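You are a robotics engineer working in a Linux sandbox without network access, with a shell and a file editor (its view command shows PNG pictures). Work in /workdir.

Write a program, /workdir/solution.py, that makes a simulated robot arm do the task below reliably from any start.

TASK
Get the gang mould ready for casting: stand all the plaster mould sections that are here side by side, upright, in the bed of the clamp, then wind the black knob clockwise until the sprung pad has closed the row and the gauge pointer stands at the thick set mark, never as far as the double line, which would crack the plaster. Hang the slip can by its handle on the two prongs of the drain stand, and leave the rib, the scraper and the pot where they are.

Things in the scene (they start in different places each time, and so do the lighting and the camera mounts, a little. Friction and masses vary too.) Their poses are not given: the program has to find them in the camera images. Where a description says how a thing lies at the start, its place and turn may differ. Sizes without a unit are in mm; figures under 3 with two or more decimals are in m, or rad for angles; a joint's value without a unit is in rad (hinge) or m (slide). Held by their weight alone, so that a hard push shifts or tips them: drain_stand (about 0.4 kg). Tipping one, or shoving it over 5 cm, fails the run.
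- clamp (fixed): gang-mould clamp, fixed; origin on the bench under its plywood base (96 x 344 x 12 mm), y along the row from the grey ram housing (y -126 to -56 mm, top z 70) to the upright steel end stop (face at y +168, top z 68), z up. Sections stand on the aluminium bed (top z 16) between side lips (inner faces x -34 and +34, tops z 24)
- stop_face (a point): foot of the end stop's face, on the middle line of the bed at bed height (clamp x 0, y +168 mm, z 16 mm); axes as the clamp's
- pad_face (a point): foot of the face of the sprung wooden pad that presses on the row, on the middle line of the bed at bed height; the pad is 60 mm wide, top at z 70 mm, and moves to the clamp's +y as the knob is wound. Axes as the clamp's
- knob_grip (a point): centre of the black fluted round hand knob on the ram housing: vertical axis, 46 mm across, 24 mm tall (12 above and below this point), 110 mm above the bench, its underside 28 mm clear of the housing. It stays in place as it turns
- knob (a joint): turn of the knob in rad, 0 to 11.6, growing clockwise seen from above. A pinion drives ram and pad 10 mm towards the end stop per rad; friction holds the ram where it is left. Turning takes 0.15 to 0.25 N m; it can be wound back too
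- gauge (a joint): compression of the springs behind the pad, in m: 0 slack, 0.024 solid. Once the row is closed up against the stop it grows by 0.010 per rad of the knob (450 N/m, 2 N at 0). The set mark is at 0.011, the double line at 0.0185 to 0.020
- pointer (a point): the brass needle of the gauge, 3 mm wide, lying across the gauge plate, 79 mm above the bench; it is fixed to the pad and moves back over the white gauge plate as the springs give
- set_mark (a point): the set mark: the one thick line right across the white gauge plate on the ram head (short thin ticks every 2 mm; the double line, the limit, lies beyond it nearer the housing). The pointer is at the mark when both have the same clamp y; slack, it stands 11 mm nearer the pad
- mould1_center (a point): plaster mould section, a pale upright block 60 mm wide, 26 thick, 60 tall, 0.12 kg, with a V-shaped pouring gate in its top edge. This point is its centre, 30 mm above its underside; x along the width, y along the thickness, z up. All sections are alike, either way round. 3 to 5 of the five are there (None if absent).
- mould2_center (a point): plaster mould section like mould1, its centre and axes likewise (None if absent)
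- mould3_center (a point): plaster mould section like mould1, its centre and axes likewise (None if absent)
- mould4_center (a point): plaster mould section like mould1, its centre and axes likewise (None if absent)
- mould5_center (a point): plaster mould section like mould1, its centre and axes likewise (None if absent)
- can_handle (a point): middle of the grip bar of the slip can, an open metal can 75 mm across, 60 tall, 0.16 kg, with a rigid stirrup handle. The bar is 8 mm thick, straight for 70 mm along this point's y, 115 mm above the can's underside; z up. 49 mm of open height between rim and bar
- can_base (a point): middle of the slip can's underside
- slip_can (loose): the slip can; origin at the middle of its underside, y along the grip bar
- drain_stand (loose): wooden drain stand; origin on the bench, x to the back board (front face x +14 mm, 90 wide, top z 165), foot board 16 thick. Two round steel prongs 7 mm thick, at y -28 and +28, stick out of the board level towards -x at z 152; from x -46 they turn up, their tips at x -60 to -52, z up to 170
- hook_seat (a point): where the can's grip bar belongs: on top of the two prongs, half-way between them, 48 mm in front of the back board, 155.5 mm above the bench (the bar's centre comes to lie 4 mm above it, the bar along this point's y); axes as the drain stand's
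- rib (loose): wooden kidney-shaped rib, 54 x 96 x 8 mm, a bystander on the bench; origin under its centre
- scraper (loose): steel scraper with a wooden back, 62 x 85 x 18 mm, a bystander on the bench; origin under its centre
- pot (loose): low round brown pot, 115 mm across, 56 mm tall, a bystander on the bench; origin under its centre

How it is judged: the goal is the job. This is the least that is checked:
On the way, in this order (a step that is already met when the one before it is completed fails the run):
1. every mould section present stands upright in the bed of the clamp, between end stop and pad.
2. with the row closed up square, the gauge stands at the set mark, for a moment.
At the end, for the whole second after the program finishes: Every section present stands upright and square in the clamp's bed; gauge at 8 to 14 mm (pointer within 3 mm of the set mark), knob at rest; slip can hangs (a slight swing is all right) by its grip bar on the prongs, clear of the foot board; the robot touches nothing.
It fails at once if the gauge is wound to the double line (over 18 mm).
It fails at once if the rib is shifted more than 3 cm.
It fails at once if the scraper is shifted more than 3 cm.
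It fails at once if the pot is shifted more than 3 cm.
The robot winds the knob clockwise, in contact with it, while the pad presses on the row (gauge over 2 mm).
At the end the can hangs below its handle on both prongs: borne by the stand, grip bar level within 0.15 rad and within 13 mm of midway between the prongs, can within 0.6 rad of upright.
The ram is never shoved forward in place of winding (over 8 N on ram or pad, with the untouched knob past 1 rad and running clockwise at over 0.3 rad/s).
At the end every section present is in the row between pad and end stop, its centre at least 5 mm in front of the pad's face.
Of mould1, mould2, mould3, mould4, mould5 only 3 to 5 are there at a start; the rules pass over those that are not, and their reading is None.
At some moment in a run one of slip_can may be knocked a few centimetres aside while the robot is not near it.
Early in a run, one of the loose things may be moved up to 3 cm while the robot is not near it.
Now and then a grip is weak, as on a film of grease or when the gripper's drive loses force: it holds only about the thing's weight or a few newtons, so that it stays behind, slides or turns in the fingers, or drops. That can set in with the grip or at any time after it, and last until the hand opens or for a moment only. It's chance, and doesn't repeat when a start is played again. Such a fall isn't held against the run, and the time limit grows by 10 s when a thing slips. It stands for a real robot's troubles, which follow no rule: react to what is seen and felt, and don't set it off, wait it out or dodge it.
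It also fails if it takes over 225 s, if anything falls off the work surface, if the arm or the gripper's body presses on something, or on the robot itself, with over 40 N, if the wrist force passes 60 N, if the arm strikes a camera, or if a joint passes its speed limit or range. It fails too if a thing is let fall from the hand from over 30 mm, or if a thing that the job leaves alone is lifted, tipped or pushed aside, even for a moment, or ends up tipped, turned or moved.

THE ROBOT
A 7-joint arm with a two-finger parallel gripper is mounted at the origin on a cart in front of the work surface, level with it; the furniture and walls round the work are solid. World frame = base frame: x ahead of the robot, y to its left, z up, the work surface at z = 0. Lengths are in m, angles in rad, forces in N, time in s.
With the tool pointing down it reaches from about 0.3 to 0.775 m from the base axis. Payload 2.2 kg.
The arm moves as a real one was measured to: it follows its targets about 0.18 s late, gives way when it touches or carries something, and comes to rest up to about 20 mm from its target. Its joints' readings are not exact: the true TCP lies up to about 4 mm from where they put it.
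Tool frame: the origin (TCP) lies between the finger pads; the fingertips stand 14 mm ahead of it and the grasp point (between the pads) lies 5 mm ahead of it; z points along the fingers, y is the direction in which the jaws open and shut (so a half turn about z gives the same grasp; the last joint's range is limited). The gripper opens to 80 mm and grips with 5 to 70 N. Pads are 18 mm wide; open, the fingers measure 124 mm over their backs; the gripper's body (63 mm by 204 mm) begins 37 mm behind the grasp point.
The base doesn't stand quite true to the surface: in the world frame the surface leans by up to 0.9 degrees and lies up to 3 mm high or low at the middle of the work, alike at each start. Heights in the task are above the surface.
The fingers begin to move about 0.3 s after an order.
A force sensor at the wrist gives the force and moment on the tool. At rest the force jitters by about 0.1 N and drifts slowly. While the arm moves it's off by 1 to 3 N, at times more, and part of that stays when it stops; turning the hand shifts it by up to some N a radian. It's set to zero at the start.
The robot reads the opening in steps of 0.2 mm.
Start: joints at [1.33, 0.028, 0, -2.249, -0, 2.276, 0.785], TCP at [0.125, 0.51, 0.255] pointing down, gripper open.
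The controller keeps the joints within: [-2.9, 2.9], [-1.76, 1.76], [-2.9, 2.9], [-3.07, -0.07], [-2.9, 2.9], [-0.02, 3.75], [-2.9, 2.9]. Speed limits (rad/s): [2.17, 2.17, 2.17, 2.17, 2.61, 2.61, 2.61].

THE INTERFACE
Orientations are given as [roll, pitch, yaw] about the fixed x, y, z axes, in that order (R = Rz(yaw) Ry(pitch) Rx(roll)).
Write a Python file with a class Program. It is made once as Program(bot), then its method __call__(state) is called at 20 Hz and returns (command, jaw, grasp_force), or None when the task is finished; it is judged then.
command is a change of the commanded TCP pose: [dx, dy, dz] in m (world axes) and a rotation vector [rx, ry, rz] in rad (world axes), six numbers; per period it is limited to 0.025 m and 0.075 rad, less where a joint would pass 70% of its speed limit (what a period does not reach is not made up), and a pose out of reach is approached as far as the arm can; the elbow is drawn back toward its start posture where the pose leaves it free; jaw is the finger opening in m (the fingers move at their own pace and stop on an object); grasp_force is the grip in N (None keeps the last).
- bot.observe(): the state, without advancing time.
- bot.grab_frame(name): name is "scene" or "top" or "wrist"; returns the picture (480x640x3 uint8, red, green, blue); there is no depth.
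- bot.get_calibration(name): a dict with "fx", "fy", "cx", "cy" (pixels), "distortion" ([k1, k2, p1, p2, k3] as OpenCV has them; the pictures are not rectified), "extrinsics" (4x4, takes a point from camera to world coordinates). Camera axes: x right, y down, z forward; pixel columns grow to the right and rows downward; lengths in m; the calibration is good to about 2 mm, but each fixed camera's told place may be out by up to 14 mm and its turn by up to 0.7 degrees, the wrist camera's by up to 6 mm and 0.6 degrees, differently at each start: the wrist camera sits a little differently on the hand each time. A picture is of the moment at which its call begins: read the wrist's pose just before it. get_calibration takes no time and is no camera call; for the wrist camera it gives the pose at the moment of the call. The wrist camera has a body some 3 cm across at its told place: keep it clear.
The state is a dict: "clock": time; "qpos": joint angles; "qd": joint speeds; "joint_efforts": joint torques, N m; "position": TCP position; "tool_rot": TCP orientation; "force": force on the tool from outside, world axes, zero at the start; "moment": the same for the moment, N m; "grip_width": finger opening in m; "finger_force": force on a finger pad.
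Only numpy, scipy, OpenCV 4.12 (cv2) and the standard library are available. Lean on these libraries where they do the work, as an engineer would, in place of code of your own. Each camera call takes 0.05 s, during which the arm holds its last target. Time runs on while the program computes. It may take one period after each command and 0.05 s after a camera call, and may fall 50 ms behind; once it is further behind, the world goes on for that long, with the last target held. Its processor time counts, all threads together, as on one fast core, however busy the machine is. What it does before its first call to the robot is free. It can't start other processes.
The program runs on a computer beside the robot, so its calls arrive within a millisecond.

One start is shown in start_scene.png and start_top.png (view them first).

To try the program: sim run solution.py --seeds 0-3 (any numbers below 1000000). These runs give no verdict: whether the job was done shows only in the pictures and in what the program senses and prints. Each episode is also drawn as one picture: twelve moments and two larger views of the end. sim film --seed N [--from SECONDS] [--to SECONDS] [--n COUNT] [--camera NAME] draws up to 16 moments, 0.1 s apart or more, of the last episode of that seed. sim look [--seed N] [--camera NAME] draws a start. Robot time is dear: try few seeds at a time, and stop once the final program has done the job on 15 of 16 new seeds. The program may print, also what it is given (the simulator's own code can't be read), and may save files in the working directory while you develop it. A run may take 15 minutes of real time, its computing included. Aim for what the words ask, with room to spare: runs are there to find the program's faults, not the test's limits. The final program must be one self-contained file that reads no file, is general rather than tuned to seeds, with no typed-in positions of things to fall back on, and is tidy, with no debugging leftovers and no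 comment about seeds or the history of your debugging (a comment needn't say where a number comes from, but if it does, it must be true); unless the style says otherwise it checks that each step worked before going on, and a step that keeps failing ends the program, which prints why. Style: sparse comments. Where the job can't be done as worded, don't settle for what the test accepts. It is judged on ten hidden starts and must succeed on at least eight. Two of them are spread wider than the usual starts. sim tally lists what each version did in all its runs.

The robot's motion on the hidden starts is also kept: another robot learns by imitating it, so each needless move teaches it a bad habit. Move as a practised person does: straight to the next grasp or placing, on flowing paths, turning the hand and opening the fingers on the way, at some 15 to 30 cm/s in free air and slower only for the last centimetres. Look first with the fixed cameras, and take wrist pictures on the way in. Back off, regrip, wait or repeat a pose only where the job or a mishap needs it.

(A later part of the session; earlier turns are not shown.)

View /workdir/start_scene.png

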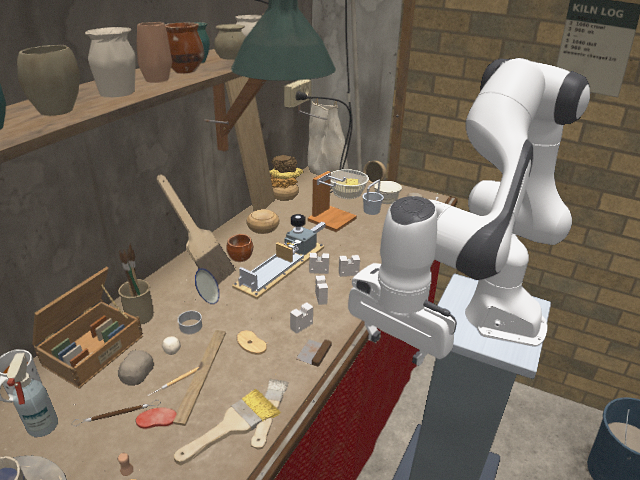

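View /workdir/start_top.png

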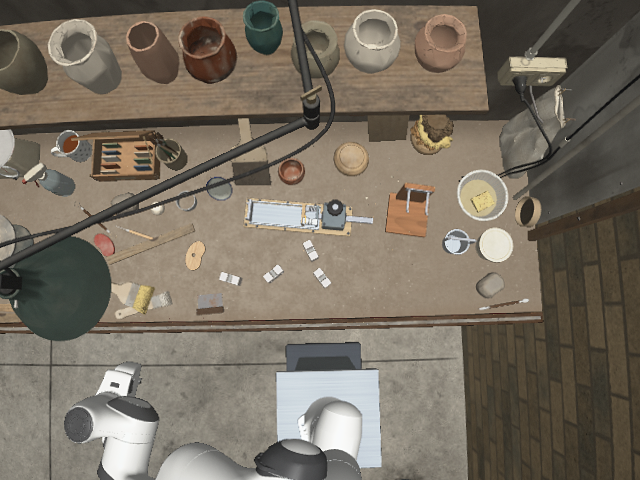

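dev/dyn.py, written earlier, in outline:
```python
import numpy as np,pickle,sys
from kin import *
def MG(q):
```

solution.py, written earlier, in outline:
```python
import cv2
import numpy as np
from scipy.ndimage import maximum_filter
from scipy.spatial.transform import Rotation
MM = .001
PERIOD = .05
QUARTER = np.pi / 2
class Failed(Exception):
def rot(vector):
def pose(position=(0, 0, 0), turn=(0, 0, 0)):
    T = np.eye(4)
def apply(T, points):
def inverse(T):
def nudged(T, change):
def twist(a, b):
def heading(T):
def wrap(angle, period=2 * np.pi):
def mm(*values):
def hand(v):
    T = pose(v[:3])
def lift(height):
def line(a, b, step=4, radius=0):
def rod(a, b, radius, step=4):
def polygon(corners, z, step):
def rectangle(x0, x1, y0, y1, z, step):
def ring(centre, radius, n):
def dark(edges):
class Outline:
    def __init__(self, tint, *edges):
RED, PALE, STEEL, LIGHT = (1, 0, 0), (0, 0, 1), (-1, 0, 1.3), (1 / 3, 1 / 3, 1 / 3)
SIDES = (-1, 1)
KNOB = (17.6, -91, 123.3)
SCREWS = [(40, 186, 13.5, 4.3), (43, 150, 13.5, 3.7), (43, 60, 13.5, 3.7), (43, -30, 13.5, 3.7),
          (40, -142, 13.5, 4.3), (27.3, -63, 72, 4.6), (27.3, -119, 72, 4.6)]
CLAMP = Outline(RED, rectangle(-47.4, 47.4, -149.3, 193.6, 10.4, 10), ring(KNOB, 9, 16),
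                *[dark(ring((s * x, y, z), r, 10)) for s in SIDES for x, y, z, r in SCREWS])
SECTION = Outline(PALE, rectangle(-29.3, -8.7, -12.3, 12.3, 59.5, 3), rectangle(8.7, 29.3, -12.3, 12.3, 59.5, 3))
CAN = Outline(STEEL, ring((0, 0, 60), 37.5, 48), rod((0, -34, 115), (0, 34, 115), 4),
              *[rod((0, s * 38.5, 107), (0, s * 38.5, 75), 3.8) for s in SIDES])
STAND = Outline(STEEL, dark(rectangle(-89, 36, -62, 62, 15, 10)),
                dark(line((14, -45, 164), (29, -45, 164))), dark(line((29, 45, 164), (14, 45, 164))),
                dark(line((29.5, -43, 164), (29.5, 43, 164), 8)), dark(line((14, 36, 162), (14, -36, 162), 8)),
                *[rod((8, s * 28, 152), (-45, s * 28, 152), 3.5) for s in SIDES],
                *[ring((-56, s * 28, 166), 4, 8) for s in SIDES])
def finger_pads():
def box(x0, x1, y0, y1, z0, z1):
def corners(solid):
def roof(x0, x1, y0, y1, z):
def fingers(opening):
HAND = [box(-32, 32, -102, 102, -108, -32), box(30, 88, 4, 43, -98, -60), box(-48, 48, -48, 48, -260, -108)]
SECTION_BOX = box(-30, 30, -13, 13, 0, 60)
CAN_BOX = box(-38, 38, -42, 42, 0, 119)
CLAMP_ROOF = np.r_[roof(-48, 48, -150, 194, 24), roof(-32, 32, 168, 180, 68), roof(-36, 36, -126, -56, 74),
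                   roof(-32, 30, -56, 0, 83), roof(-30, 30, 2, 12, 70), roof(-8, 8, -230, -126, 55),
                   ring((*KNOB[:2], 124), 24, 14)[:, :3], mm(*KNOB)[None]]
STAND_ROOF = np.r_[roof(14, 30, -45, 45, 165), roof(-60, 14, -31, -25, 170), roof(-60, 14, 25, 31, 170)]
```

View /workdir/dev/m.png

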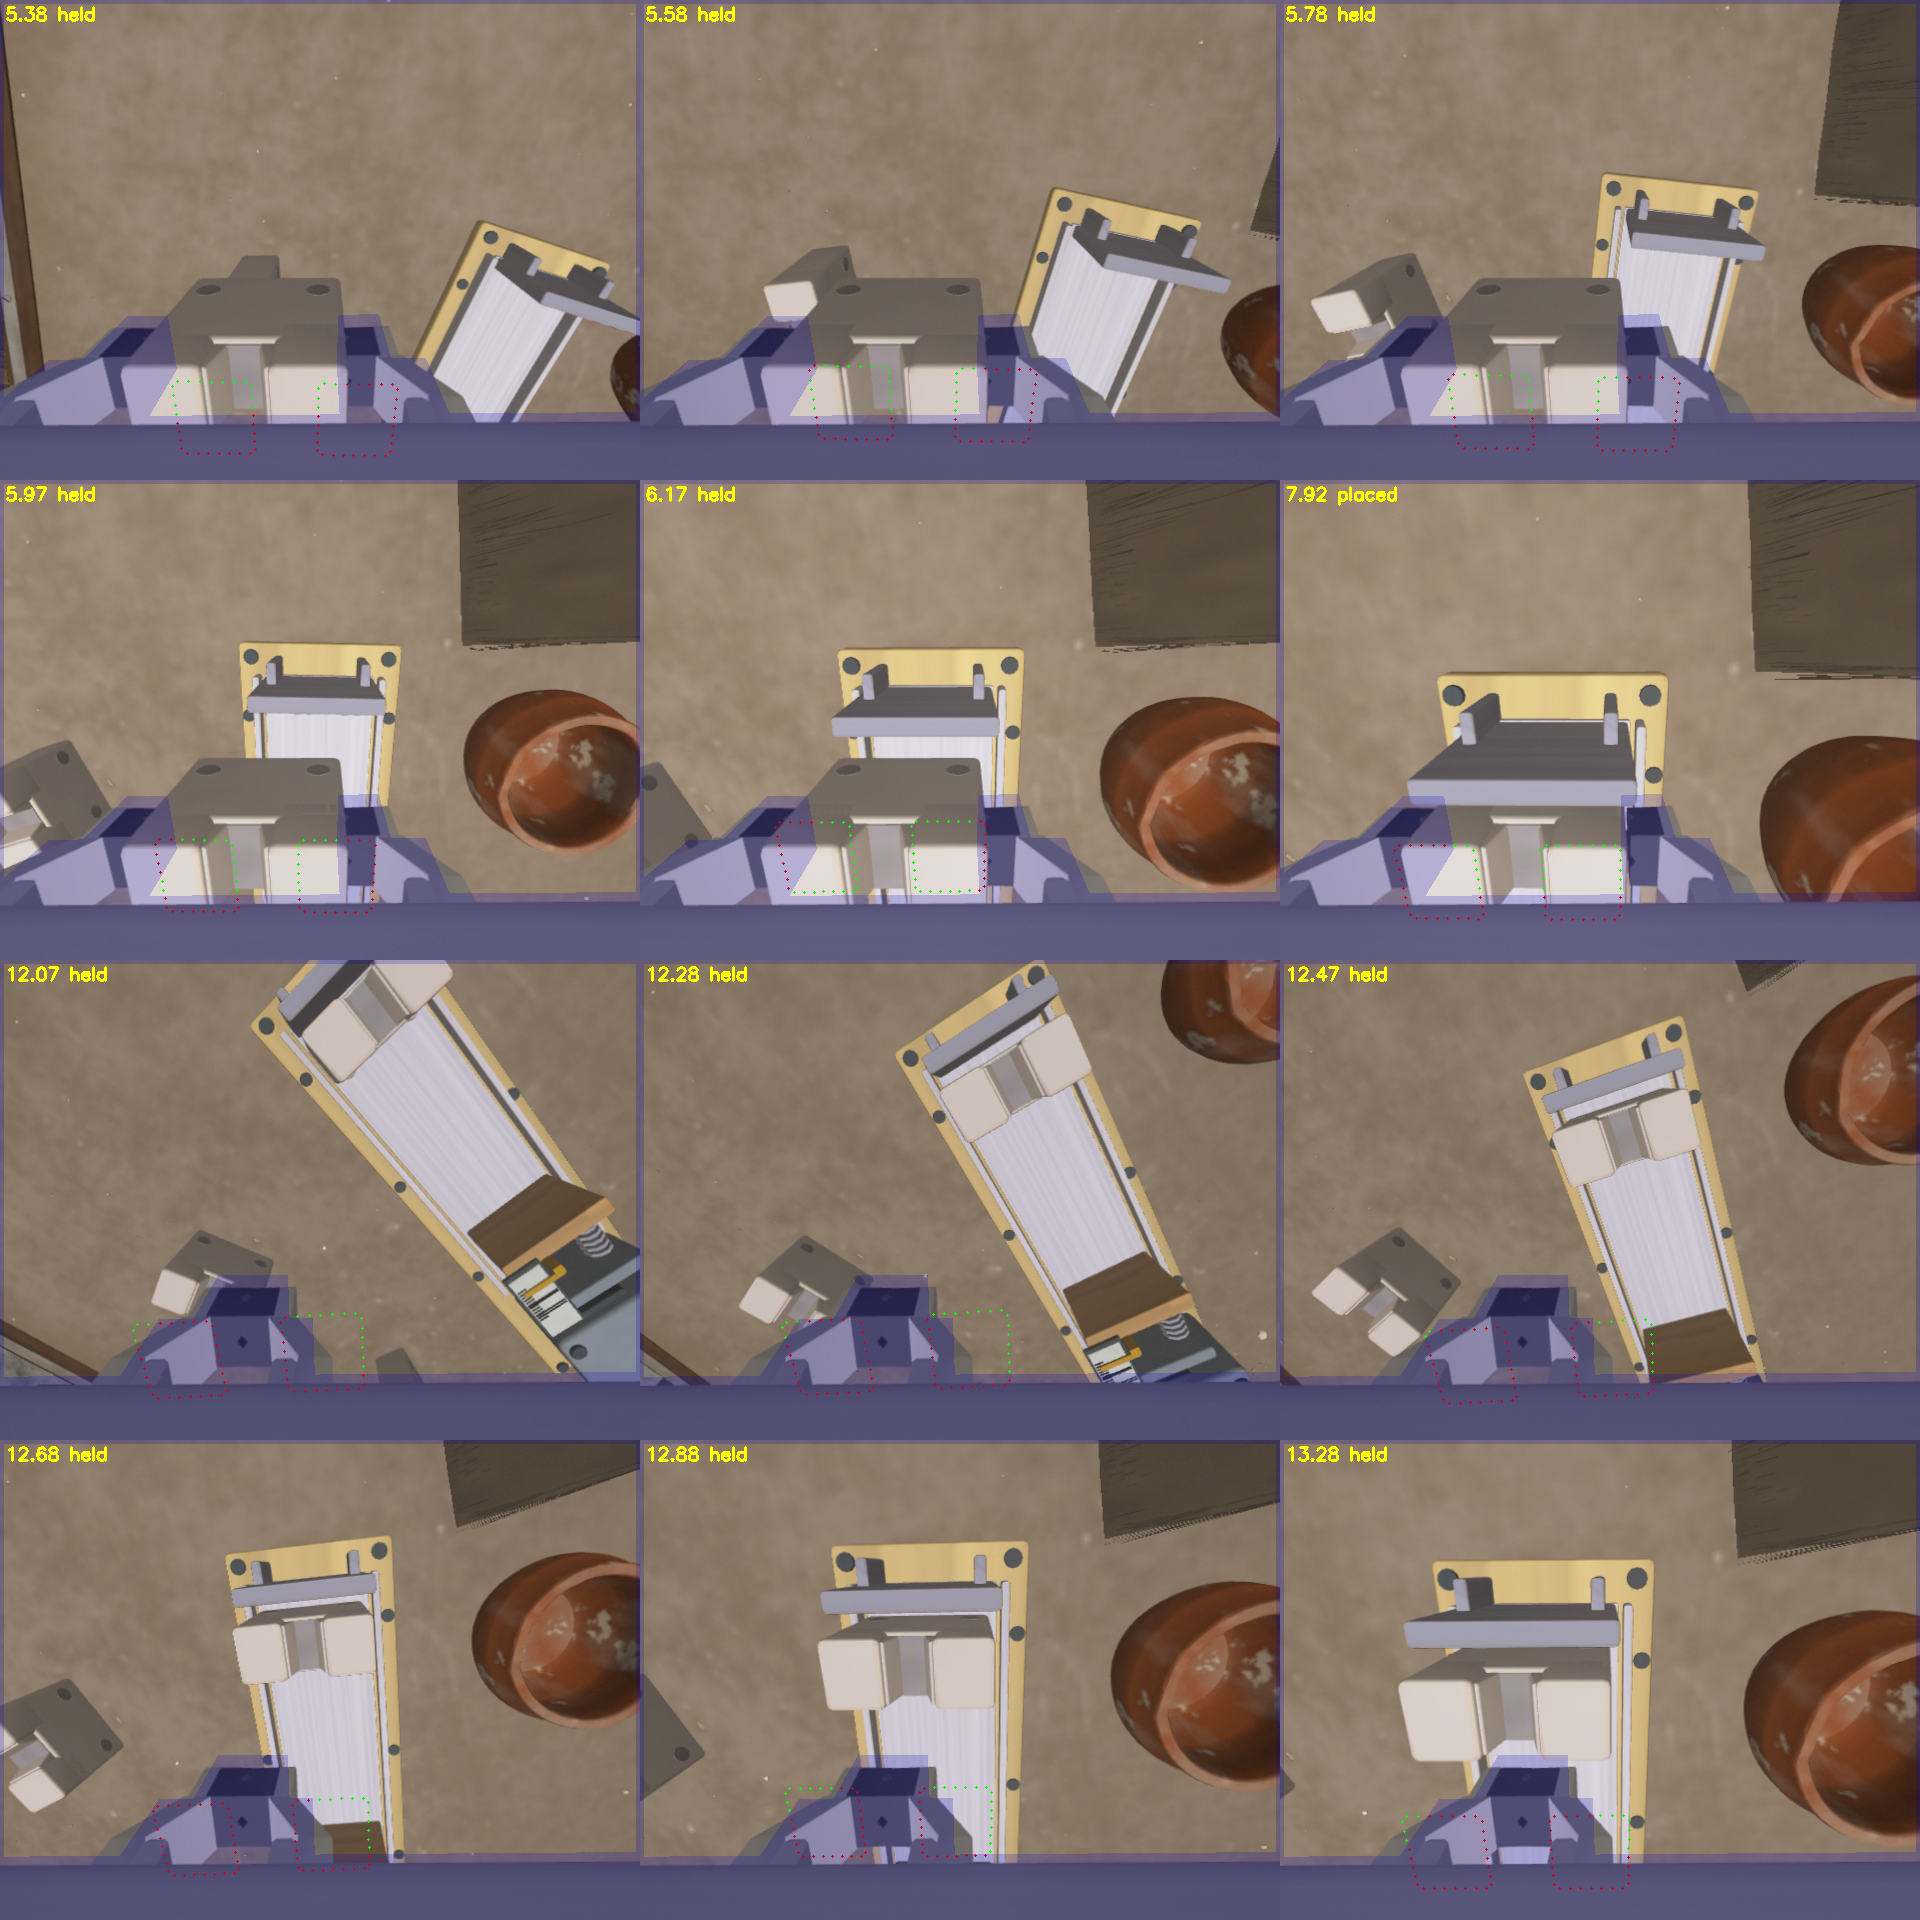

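```bash
cd /workdir; cat > dev/plant.py <<'E'
import sys;sys.path.insert(0,'/workdir/dev');sys.path.insert(0,'/workdir')
from dyn import *
import cv2
from solution import kinematics as fk
Q0=np.array([1.33,.028,0,-2.249,0,2.276,.785])
def tw(a,b): return np.r_[b[:3,3]-a[:3,3],cv2.Rodrigues(b[:3,:3]@a[:3,:3].T)[0].ravel()]
def ik(q,T,g=.08):
    q=q.copy()
    for k in range(3):
        A,J=fk(q);Ji=np.linalg.pinv(J);q+=Ji@tw(A,T)
        if k==0:q+=(np.eye(7)-Ji@J)@((Q0-q)*[0,0,1,0,0,0,0])*g
    return q
# kq(7) kx kr dq(7) dx dr delay F(7) bias(7) grav(2) loadfr(2) null armature z0
P0=np.r_[np.ones(7)*1.5,.8,1.5,np.ones(7)*1.5,.7,1.5,.7,.58,1.1,.67,1.2,1.2,.9,.83,np.zeros(7),0,0,0,0,.8,1,0]
class Plant:
    h=.005
    def __init__(s,q,P,c=None):
        s.q=q.copy();s.qd=np.zeros(7);s.P=P;s.hist=[(q if c is None else c).copy()]*40;s.f=np.zeros(7);s.ext=np.zeros(6)
    def step(s,qc):
        P=s.P;M,G=MG(s.q);J=fk(s.q)[1];M=M+np.eye(7)*.1*(P[38]-1)
        K=np.diag(P[:7]*[40,30,50,25,35,25,10.])+J.T@np.diag([400*P[7]]*3+[15*P[8]]*3)@J
        D=np.diag(P[9:16]*[4,6,5,5,3,2,1.])+J.T@np.diag([37*P[16]]*3+[2*P[17]]*3)@J
        A=np.linalg.inv(M+s.h*D);last=s.hist[-1];s.hist=s.hist[-40:]+[last+(qc-last)*(i+1)/10 for i in range(10)]
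        d=P[18]*.1/s.h;n=int(d);fr=d-n;F=P[19:26].copy();F[[1,3]]+=P[35:37]*(abs(G[[1,3]])-[35,20])/30;F=np.maximum(F,.05)
        dg=np.diag(A)*s.h;b=P[26:33]+J.T@s.ext;b[[1,3]]+=P[33:35]*(G[[1,3]]-[-35,20])/20
        hA=s.h*A
        for i in range(10):
            c=s.hist[40+i-n]*(1-fr)+s.hist[39+i-n]*fr
            v0=A@(M@s.qd+s.h*(K@(c-s.q)+b))
            for k in range(4): s.f=np.minimum(np.maximum(s.f-.5*(v0+hA@s.f)/dg,-F),F)
            s.qd=v0+hA@s.f;s.q=s.q+s.h*s.qd
def load():
    D=[]
    for f in ('p2_0','p2_1'):
        log,_=pickle.load(open(f'data/{f}.pkl','rb'));log=log[:330 if f=='p2_0' else 470]
        D.append(([l[0] for l in log],[l[1] for l in log]))
    log,_=pickle.load(open('data/run4.pkl','rb'));T=fk(log[0]['st']['qpos'])[0];S=[]
    for l in log[:-1]:
        T=T.copy();T[:3,3]+=l['cmd'][:3];T[:3,:3]=cv2.Rodrigues(l['cmd'][3:])[0]@T[:3,:3];S.append(T)
    D.append(([l['st'] for l in log[:-1]],S));return D
def res(P,which=None):
    r=[]
    for n,(sts,sent) in enumerate(D):
        qc=Q0.copy();p=None
        for i in range(len(sts)-1):
            T=sent[i].copy();T[2,3]+=.003*P[39];qc=ik(qc,T,P[37]*.1)
            if p is None:p=Plant(sts[0]['qpos'],P,qc)
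            for k in range(round((sts[i+1]['clock']-sts[i]['clock'])/.05)):p.step(qc)
            r.append(np.r_[tw(fk(p.q)[0],fk(sts[i+1]['qpos'])[0])*[1,1,1,.25,.25,.25],(p.q[2]-sts[i+1]['qpos'][2])*.03])
    return np.r_[np.ravel(r)*1000,(P-P0)*3]
if __name__=='__main__':
    from scipy.optimize import least_squares
    from multiprocessing import Pool
    np.set_printoptions(precision=3,suppress=True,linewidth=220)
    D=load();pool=Pool(4);n=len(P0)
    def jac(P):
        r=pool.map(res,[P]+[P+np.eye(n)[i]*.04 for i in range(n)]);return (np.array(r[1:])-r[0]).T/.04
    lo=np.r_[np.zeros(26),-9*np.ones(11),0,.01,-3];hi=np.full(n,9.);hi[18]=1.5
    o=least_squares(res,P0,jac=jac,max_nfev=14,bounds=(lo,hi),loss='soft_l1')
    x=o.x;print('kq',x[:7]*[40,30,50,25,35,25,10],400*x[7],15*x[8],'\ndq',x[9:16]*[4,6,5,5,3,2,1],37*x[16],2*x[17],'\ndelay',x[18]*.1,'F',x[19:26],'b',x[26:33],x[33:])
    e=o.fun[:-n].reshape(-1,7);print(e[:329].std(0),e[329:798].std(0),e[798:].std(0));np.save('data/P2.npy',x)
E
time OMP_NUM_THREADS=1 python3 dev/plant.py
```

```text
kq [59.406 42.042 95.276 20.617 46.862 43.489 14.239] 338.6320112352653 18.222164547746083 
dq [ 4.963  7.304 10.865  4.836  3.197  4.217  1.586] 29.88697943732029 2.323392476616347 
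delay 0.07026607721698212 F [0.811 1.194 0.911 0.968 1.165 0.848 0.663] b [ 0.678  1.619  0.04  -1.104  0.3    0.507 -0.029] [-0.372 -1.199 -0.244 -1.391  0.413  0.554  0.838]
[0.912 0.588 0.709 0.429 1.209 0.277 0.296] [0.708 0.558 0.33  1.128 1.041 0.275 0.287] [1.839 0.968 0.942 0.592 0.971 0.828 0.693]

real	4m5.691s
user	11m19.693s
sys	0m0.619s
```

```bash
cd /workdir; cat > dev/tune2.py <<'E'
import sys;sys.path.insert(0,'/workdir/dev')
from plant import *
import solution as S
from solution import twist,hand,nudged,PERIOD,lift
from multiprocessing import Pool
np.set_printoptions(precision=3,suppress=True,linewidth=220)
PP=np.load('data/P2.npy');S.READING_ERROR[:]=0
KQ=np.diag([59,42,95,21,47,43,14.]);KX=np.diag([340]*3+[18.]*3);FR=np.array([.8,1.2,.9,.97,1.15,.85,.66])
DQ=np.diag([5,7.3,10.9,4.8,3.2,4.2,1.6]);DX=np.diag([30]*3+[2.3]*3)
class Glide(S.Glide):
    def __init__(s,*a):
        super().__init__(*a);cr=s.time-s.ramp if s.time>.4 else 0
        cr=max(np.linalg.norm(s.change[:3])/a[1],np.linalg.norm(s.change[3:])/1.3)
        s.ramp=np.clip(cr,.3,.5);s.time=max(cr,s.ramp)+s.ramp
S.Glide=Glide
class Arm(S.Arm):
    def command(s):
        LAG,V0,V1,KS,AL,KI,KP,KD,W,VG,EC,TAU,MX,MQ,WA,O1,O2=s.p
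        t,J=s.now,s.jacobian;Ji=np.linalg.pinv(J)
        s.origin=s.origin+sum(g.change for g in s.glides if g.end<t-1);s.glides=[g for g in s.glides if g.end>=t-1]
        def speed(at): return Ji@tw(hand(s.planned(at-.04)),hand(s.planned(at+.04)))/.08
        owed=sum(.05*np.clip(1-(s.real-p-O1)/O2,0,1) for p in s.pauses[-3:])
        s.error=tw(s.pose,hand(s.planned(t-LAG+owed)));e=Ji@s.error
        coming,due=speed(t-W),speed(t-LAG+owed);acc=(speed(t-WA+.05)-speed(t-WA-.05))/.1
        step=PERIOD*np.clip(e,-EC,EC)
        s.trim=np.clip(s.trim+KI*step/(1+(due/VG)**2),-.08,.08)
        s.slide+=(np.sign(coming)-s.slide)*np.minimum(1,abs(coming)/V1)
        s.slide=np.clip(s.slide+KS*step/(1+(s.qd/V0)**2),-1,1)
        tq=AL*FR*s.slide+(DQ+J.T@DX@J)@coming+(MX*J[:3].T@J[:3]+MQ*np.diag([1,1,1,1,.1,.1,.1]))@acc
        u=s.trim+np.linalg.solve(KQ+J.T@KX@J,tq)+KP*np.clip(e,-.05,.05)+KD*(due-s.qd)
        d=tw(s.sent,nudged(hand(s.planned(t-TAU)),J@u))
        d/=max(1,np.linalg.norm(d[:3])/.0245,np.linalg.norm(d[3:])/.074,abs(Ji@d).max()/.072)
        s.sent=nudged(s.sent,d);return d
def run(p,seed,show=False):
    rg=np.random.default_rng(seed);P=PP.copy();P[19:26]*=rg.uniform(.8,1.2,7);P[26:33]+=rg.normal(0,.15,7);P[:18]*=rg.uniform(.9,1.1,18);P[18]+=rg.uniform(-.1,.1)
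    pl=Plant(Q0,P);qc=Q0.copy()
    a=Arm(dict(qpos=Q0,qd=Q0*0,clock=0.));a.p=p;a.sent[2,3]+=.003;a.pauses=[]
    wins=[];t=0;pics=[];loads=[]
    def G(ch,v,t0): a.now=t0;return a.glide(np.r_[ch,np.zeros(6-len(ch))],v)
    for k in range(2):
        g=np.array([rg.uniform(.35,.52),rg.uniform(-.25,.3),.047,rg.uniform(0,3),0,0]);d=g-a.goal
        if k: G([0,0,.06],.2,t);h=G(d*[1,1,0,1,0,0],.27,t+.35)
        else: h=G(d+lift(.07),.27,t)
        G(rg.normal(0,.004,2),.1,h.end-.5);G(rg.normal(0,.0007,2),.1,h.end)
        dn=G([0,0,.047-a.goal[2]],.11,h.end-.3);pics.append((h.end-.7,dn.end-.3));wins.append((dn.end-.2,dn.end+.6,np.array([.5,.5,.3])));t=dn.end+.6;t0=t
        E=np.array([rg.uniform(.46,.58),rg.uniform(0,.2),.081,1.5,0,0]);d=E-a.goal
        G([0,0,.034],.2,t);h=G(d*[1,1,0,1,0,0],.27,t+.25)
        l2=G([.095,.008],.15,h.end-.4);G(rg.normal(0,.001,2),.1,l2.end-.6)
        l3=G([0,0,-.019],.04,l2.end-.1);pics.append((t+.3,l2.end));wins.append((l2.start+.6,l2.end,np.array([0,.4,.3])));wins.append((l3.start+.45,l3.end+.1,np.array([1.3,1,.2])));t=l3.end+.6;loads.append((t0,t))
    E=[];W=[];C=[];a.real=0.;lost=0;last=-1
    while a.real-lost<t:
        if any(x<a.real-lost<y for x,y in pics) and a.real>last+.24:
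            last=a.real;a.pauses.append(a.real);pl.step(qc);a.real+=.05;lost+=.05
        a.sense(dict(qpos=pl.q,qd=pl.qd+rg.normal(0,.002,7),clock=a.real-lost))
        d=a.command();qc=ik(qc,a.sent,P[37]*.1)
        pl.ext[2]=-1.2*any(x<a.now<y for x,y in loads);pl.step(qc);a.real+=.05
        w=sum((z for x,y,z in wins if x<a.now<y),np.zeros(3));E.append(a.error*1000);W.append(w);C.append(d)
        if show:print(round(a.now,2),w,(a.error*1000).round(1),a.slide.round(1))
    E=np.array(E);W=np.array(W);C=np.array(C)*[1,1,1,.2,.2,.2]*1000;m=W.any(1);fin=W[:,0]>1
    return np.sqrt(((E[m,:3]*W[m])**2).sum(1).mean()+((E[m,3:]*.05)**2).sum(1).mean()),np.sqrt((E[:,:3]**2).sum(1).mean()),np.sqrt((np.diff(C,axis=0)**2).sum(1).mean()),abs(E[fin,0]).max(),abs(E[fin,1]).max()
def cost(a):
    p,seeds=a
    r=np.array([run(p,s) for s in seeds]);return np.sqrt((r**2).mean(0))@[1,.15,.12,.15,.1]
if __name__=='__main__':
    mu=np.log([.23,.012,.035,260,.8,2.2,.65,.07,.1,.42,.012,.12,5,.5,.1,.12,.22]);sg=np.array([.07,.5,.5,.6,.15,.4,.4,.4,.25,.5,.3,.12,.4,.5,.3,.3,.3])
    rg=np.random.default_rng(0)
    with Pool(4) as pool:
        for it in range(16):
            X=mu+sg*rg.normal(size=(44,len(mu)));X[0]=mu
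            c=np.array(pool.map(cost,[(np.exp(x),range(it*4,it*4+4)) for x in X]));el=X[np.argsort(c)[:10]]
            sg=.65*sg+.35*np.sqrt(((el-mu)**2).mean(0));mu=el.mean(0);print(it,round(c[0],2),round(c.min(),2),np.exp(mu),flush=True)
    np.save('data/ctl2.npy',np.exp(mu));print(sg)
    for s in range(100,112):print(np.array(run(np.exp(mu),s)))
E
time OMP_NUM_THREADS=1 python3 dev/tune2.py
```

```text
0 1.6 1.58 [  0.231   0.012   0.043 317.782   0.817   2.378   0.639   0.072   0.095   0.466   0.011   0.119   4.499   0.376   0.095   0.13    0.214]
1 1.66 1.59 [  0.231   0.011   0.041 289.632   0.775   2.142   0.543   0.066   0.088   0.477   0.01    0.118   3.923   0.343   0.098   0.139   0.205]
2 1.38 1.38 [  0.228   0.011   0.041 316.372   0.82    2.407   0.568   0.056   0.078   0.489   0.011   0.116   3.508   0.327   0.093   0.101   0.211]
3 1.39 1.34 [  0.228   0.013   0.047 264.588   0.871   2.633   0.553   0.056   0.07    0.493   0.011   0.114   2.86    0.287   0.091   0.099   0.213]
4 1.54 1.52 [  0.229   0.014   0.049 277.448   0.896   3.077   0.556   0.06    0.07    0.436   0.012   0.114   2.916   0.269   0.089   0.087   0.21 ]
5 1.24 1.24 [  0.229   0.013   0.047 298.59    0.894   3.118   0.595   0.062   0.069   0.464   0.011   0.115   2.832   0.242   0.091   0.076   0.222]
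6 1.66 1.62 [  0.227   0.014   0.048 378.737   0.843   3.105   0.696   0.064   0.07    0.576   0.011   0.116   2.893   0.23    0.097   0.078   0.213]
7 2.04 1.97 [  0.227   0.012   0.046 290.317   0.849   2.93    0.622   0.063   0.066   0.641   0.01    0.115   2.857   0.245   0.097   0.076   0.212]
8 1.44 1.31 [  0.225   0.011   0.057 320.885   0.863   3.07    0.642   0.062   0.065   0.55    0.01    0.114   2.871   0.23    0.099   0.083   0.214]
9 1.54 1.53 [  0.222   0.012   0.054 278.535   0.86    3.268   0.613   0.065   0.061   0.579   0.011   0.115   2.609   0.211   0.106   0.079   0.258]
10 1.2 1.19 [  0.225   0.013   0.057 260.156   0.839   3.885   0.597   0.06    0.057   0.538   0.012   0.115   2.414   0.179   0.106   0.077   0.257]
11 1.63 1.59 [  0.228   0.013   0.059 267.953   0.831   3.433   0.559   0.061   0.057   0.562   0.011   0.115   2.317   0.178   0.103   0.075   0.225]
12 1.62 1.56 [  0.23    0.013   0.058 273.239   0.814   4.032   0.622   0.058   0.059   0.563   0.011   0.115   2.344   0.165   0.109   0.072   0.228]
13 1.23 1.2 [  0.228   0.012   0.06  244.05    0.839   4.135   0.6     0.056   0.059   0.55    0.012   0.115   2.3     0.145   0.104   0.067   0.259]
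14 1.23 1.2 [  0.226   0.012   0.061 218.463   0.839   4.121   0.528   0.058   0.058   0.556   0.012   0.114   2.212   0.126   0.102   0.062   0.251]
15 1.17 1.15 [  0.226   0.013   0.066 241.311   0.83    4.418   0.51    0.054   0.059   0.591   0.013   0.114   2.317   0.126   0.103   0.062   0.257]
[0.017 0.254 0.15  0.337 0.044 0.184 0.122 0.12  0.076 0.129 0.155 0.02  0.142 0.284 0.122 0.168 0.21 ]
[0.555 2.679 2.493 0.187 1.029]
[0.48  2.208 2.007 0.364 0.752]
[0.427 2.351 1.98  0.506 0.348]
[0.382 1.836 2.265 0.429 0.485]
[0.411 1.878 2.203 0.462 0.583]
[0.498 1.938 2.512 0.496 0.999]
[0.469 2.175 2.096 0.537 0.958]
[0.535 2.063 2.593 0.209 1.214]
[0.381 1.97  2.246 0.494 0.396]
[0.588 5.467 2.448 0.503 0.52 ]
[0.397 2.06  1.983 0.589 0.505]
[0.615 2.235 2.133 0.569 1.153]

real	12m45.176s
user	44m17.697s
sys	0m0.678s
```

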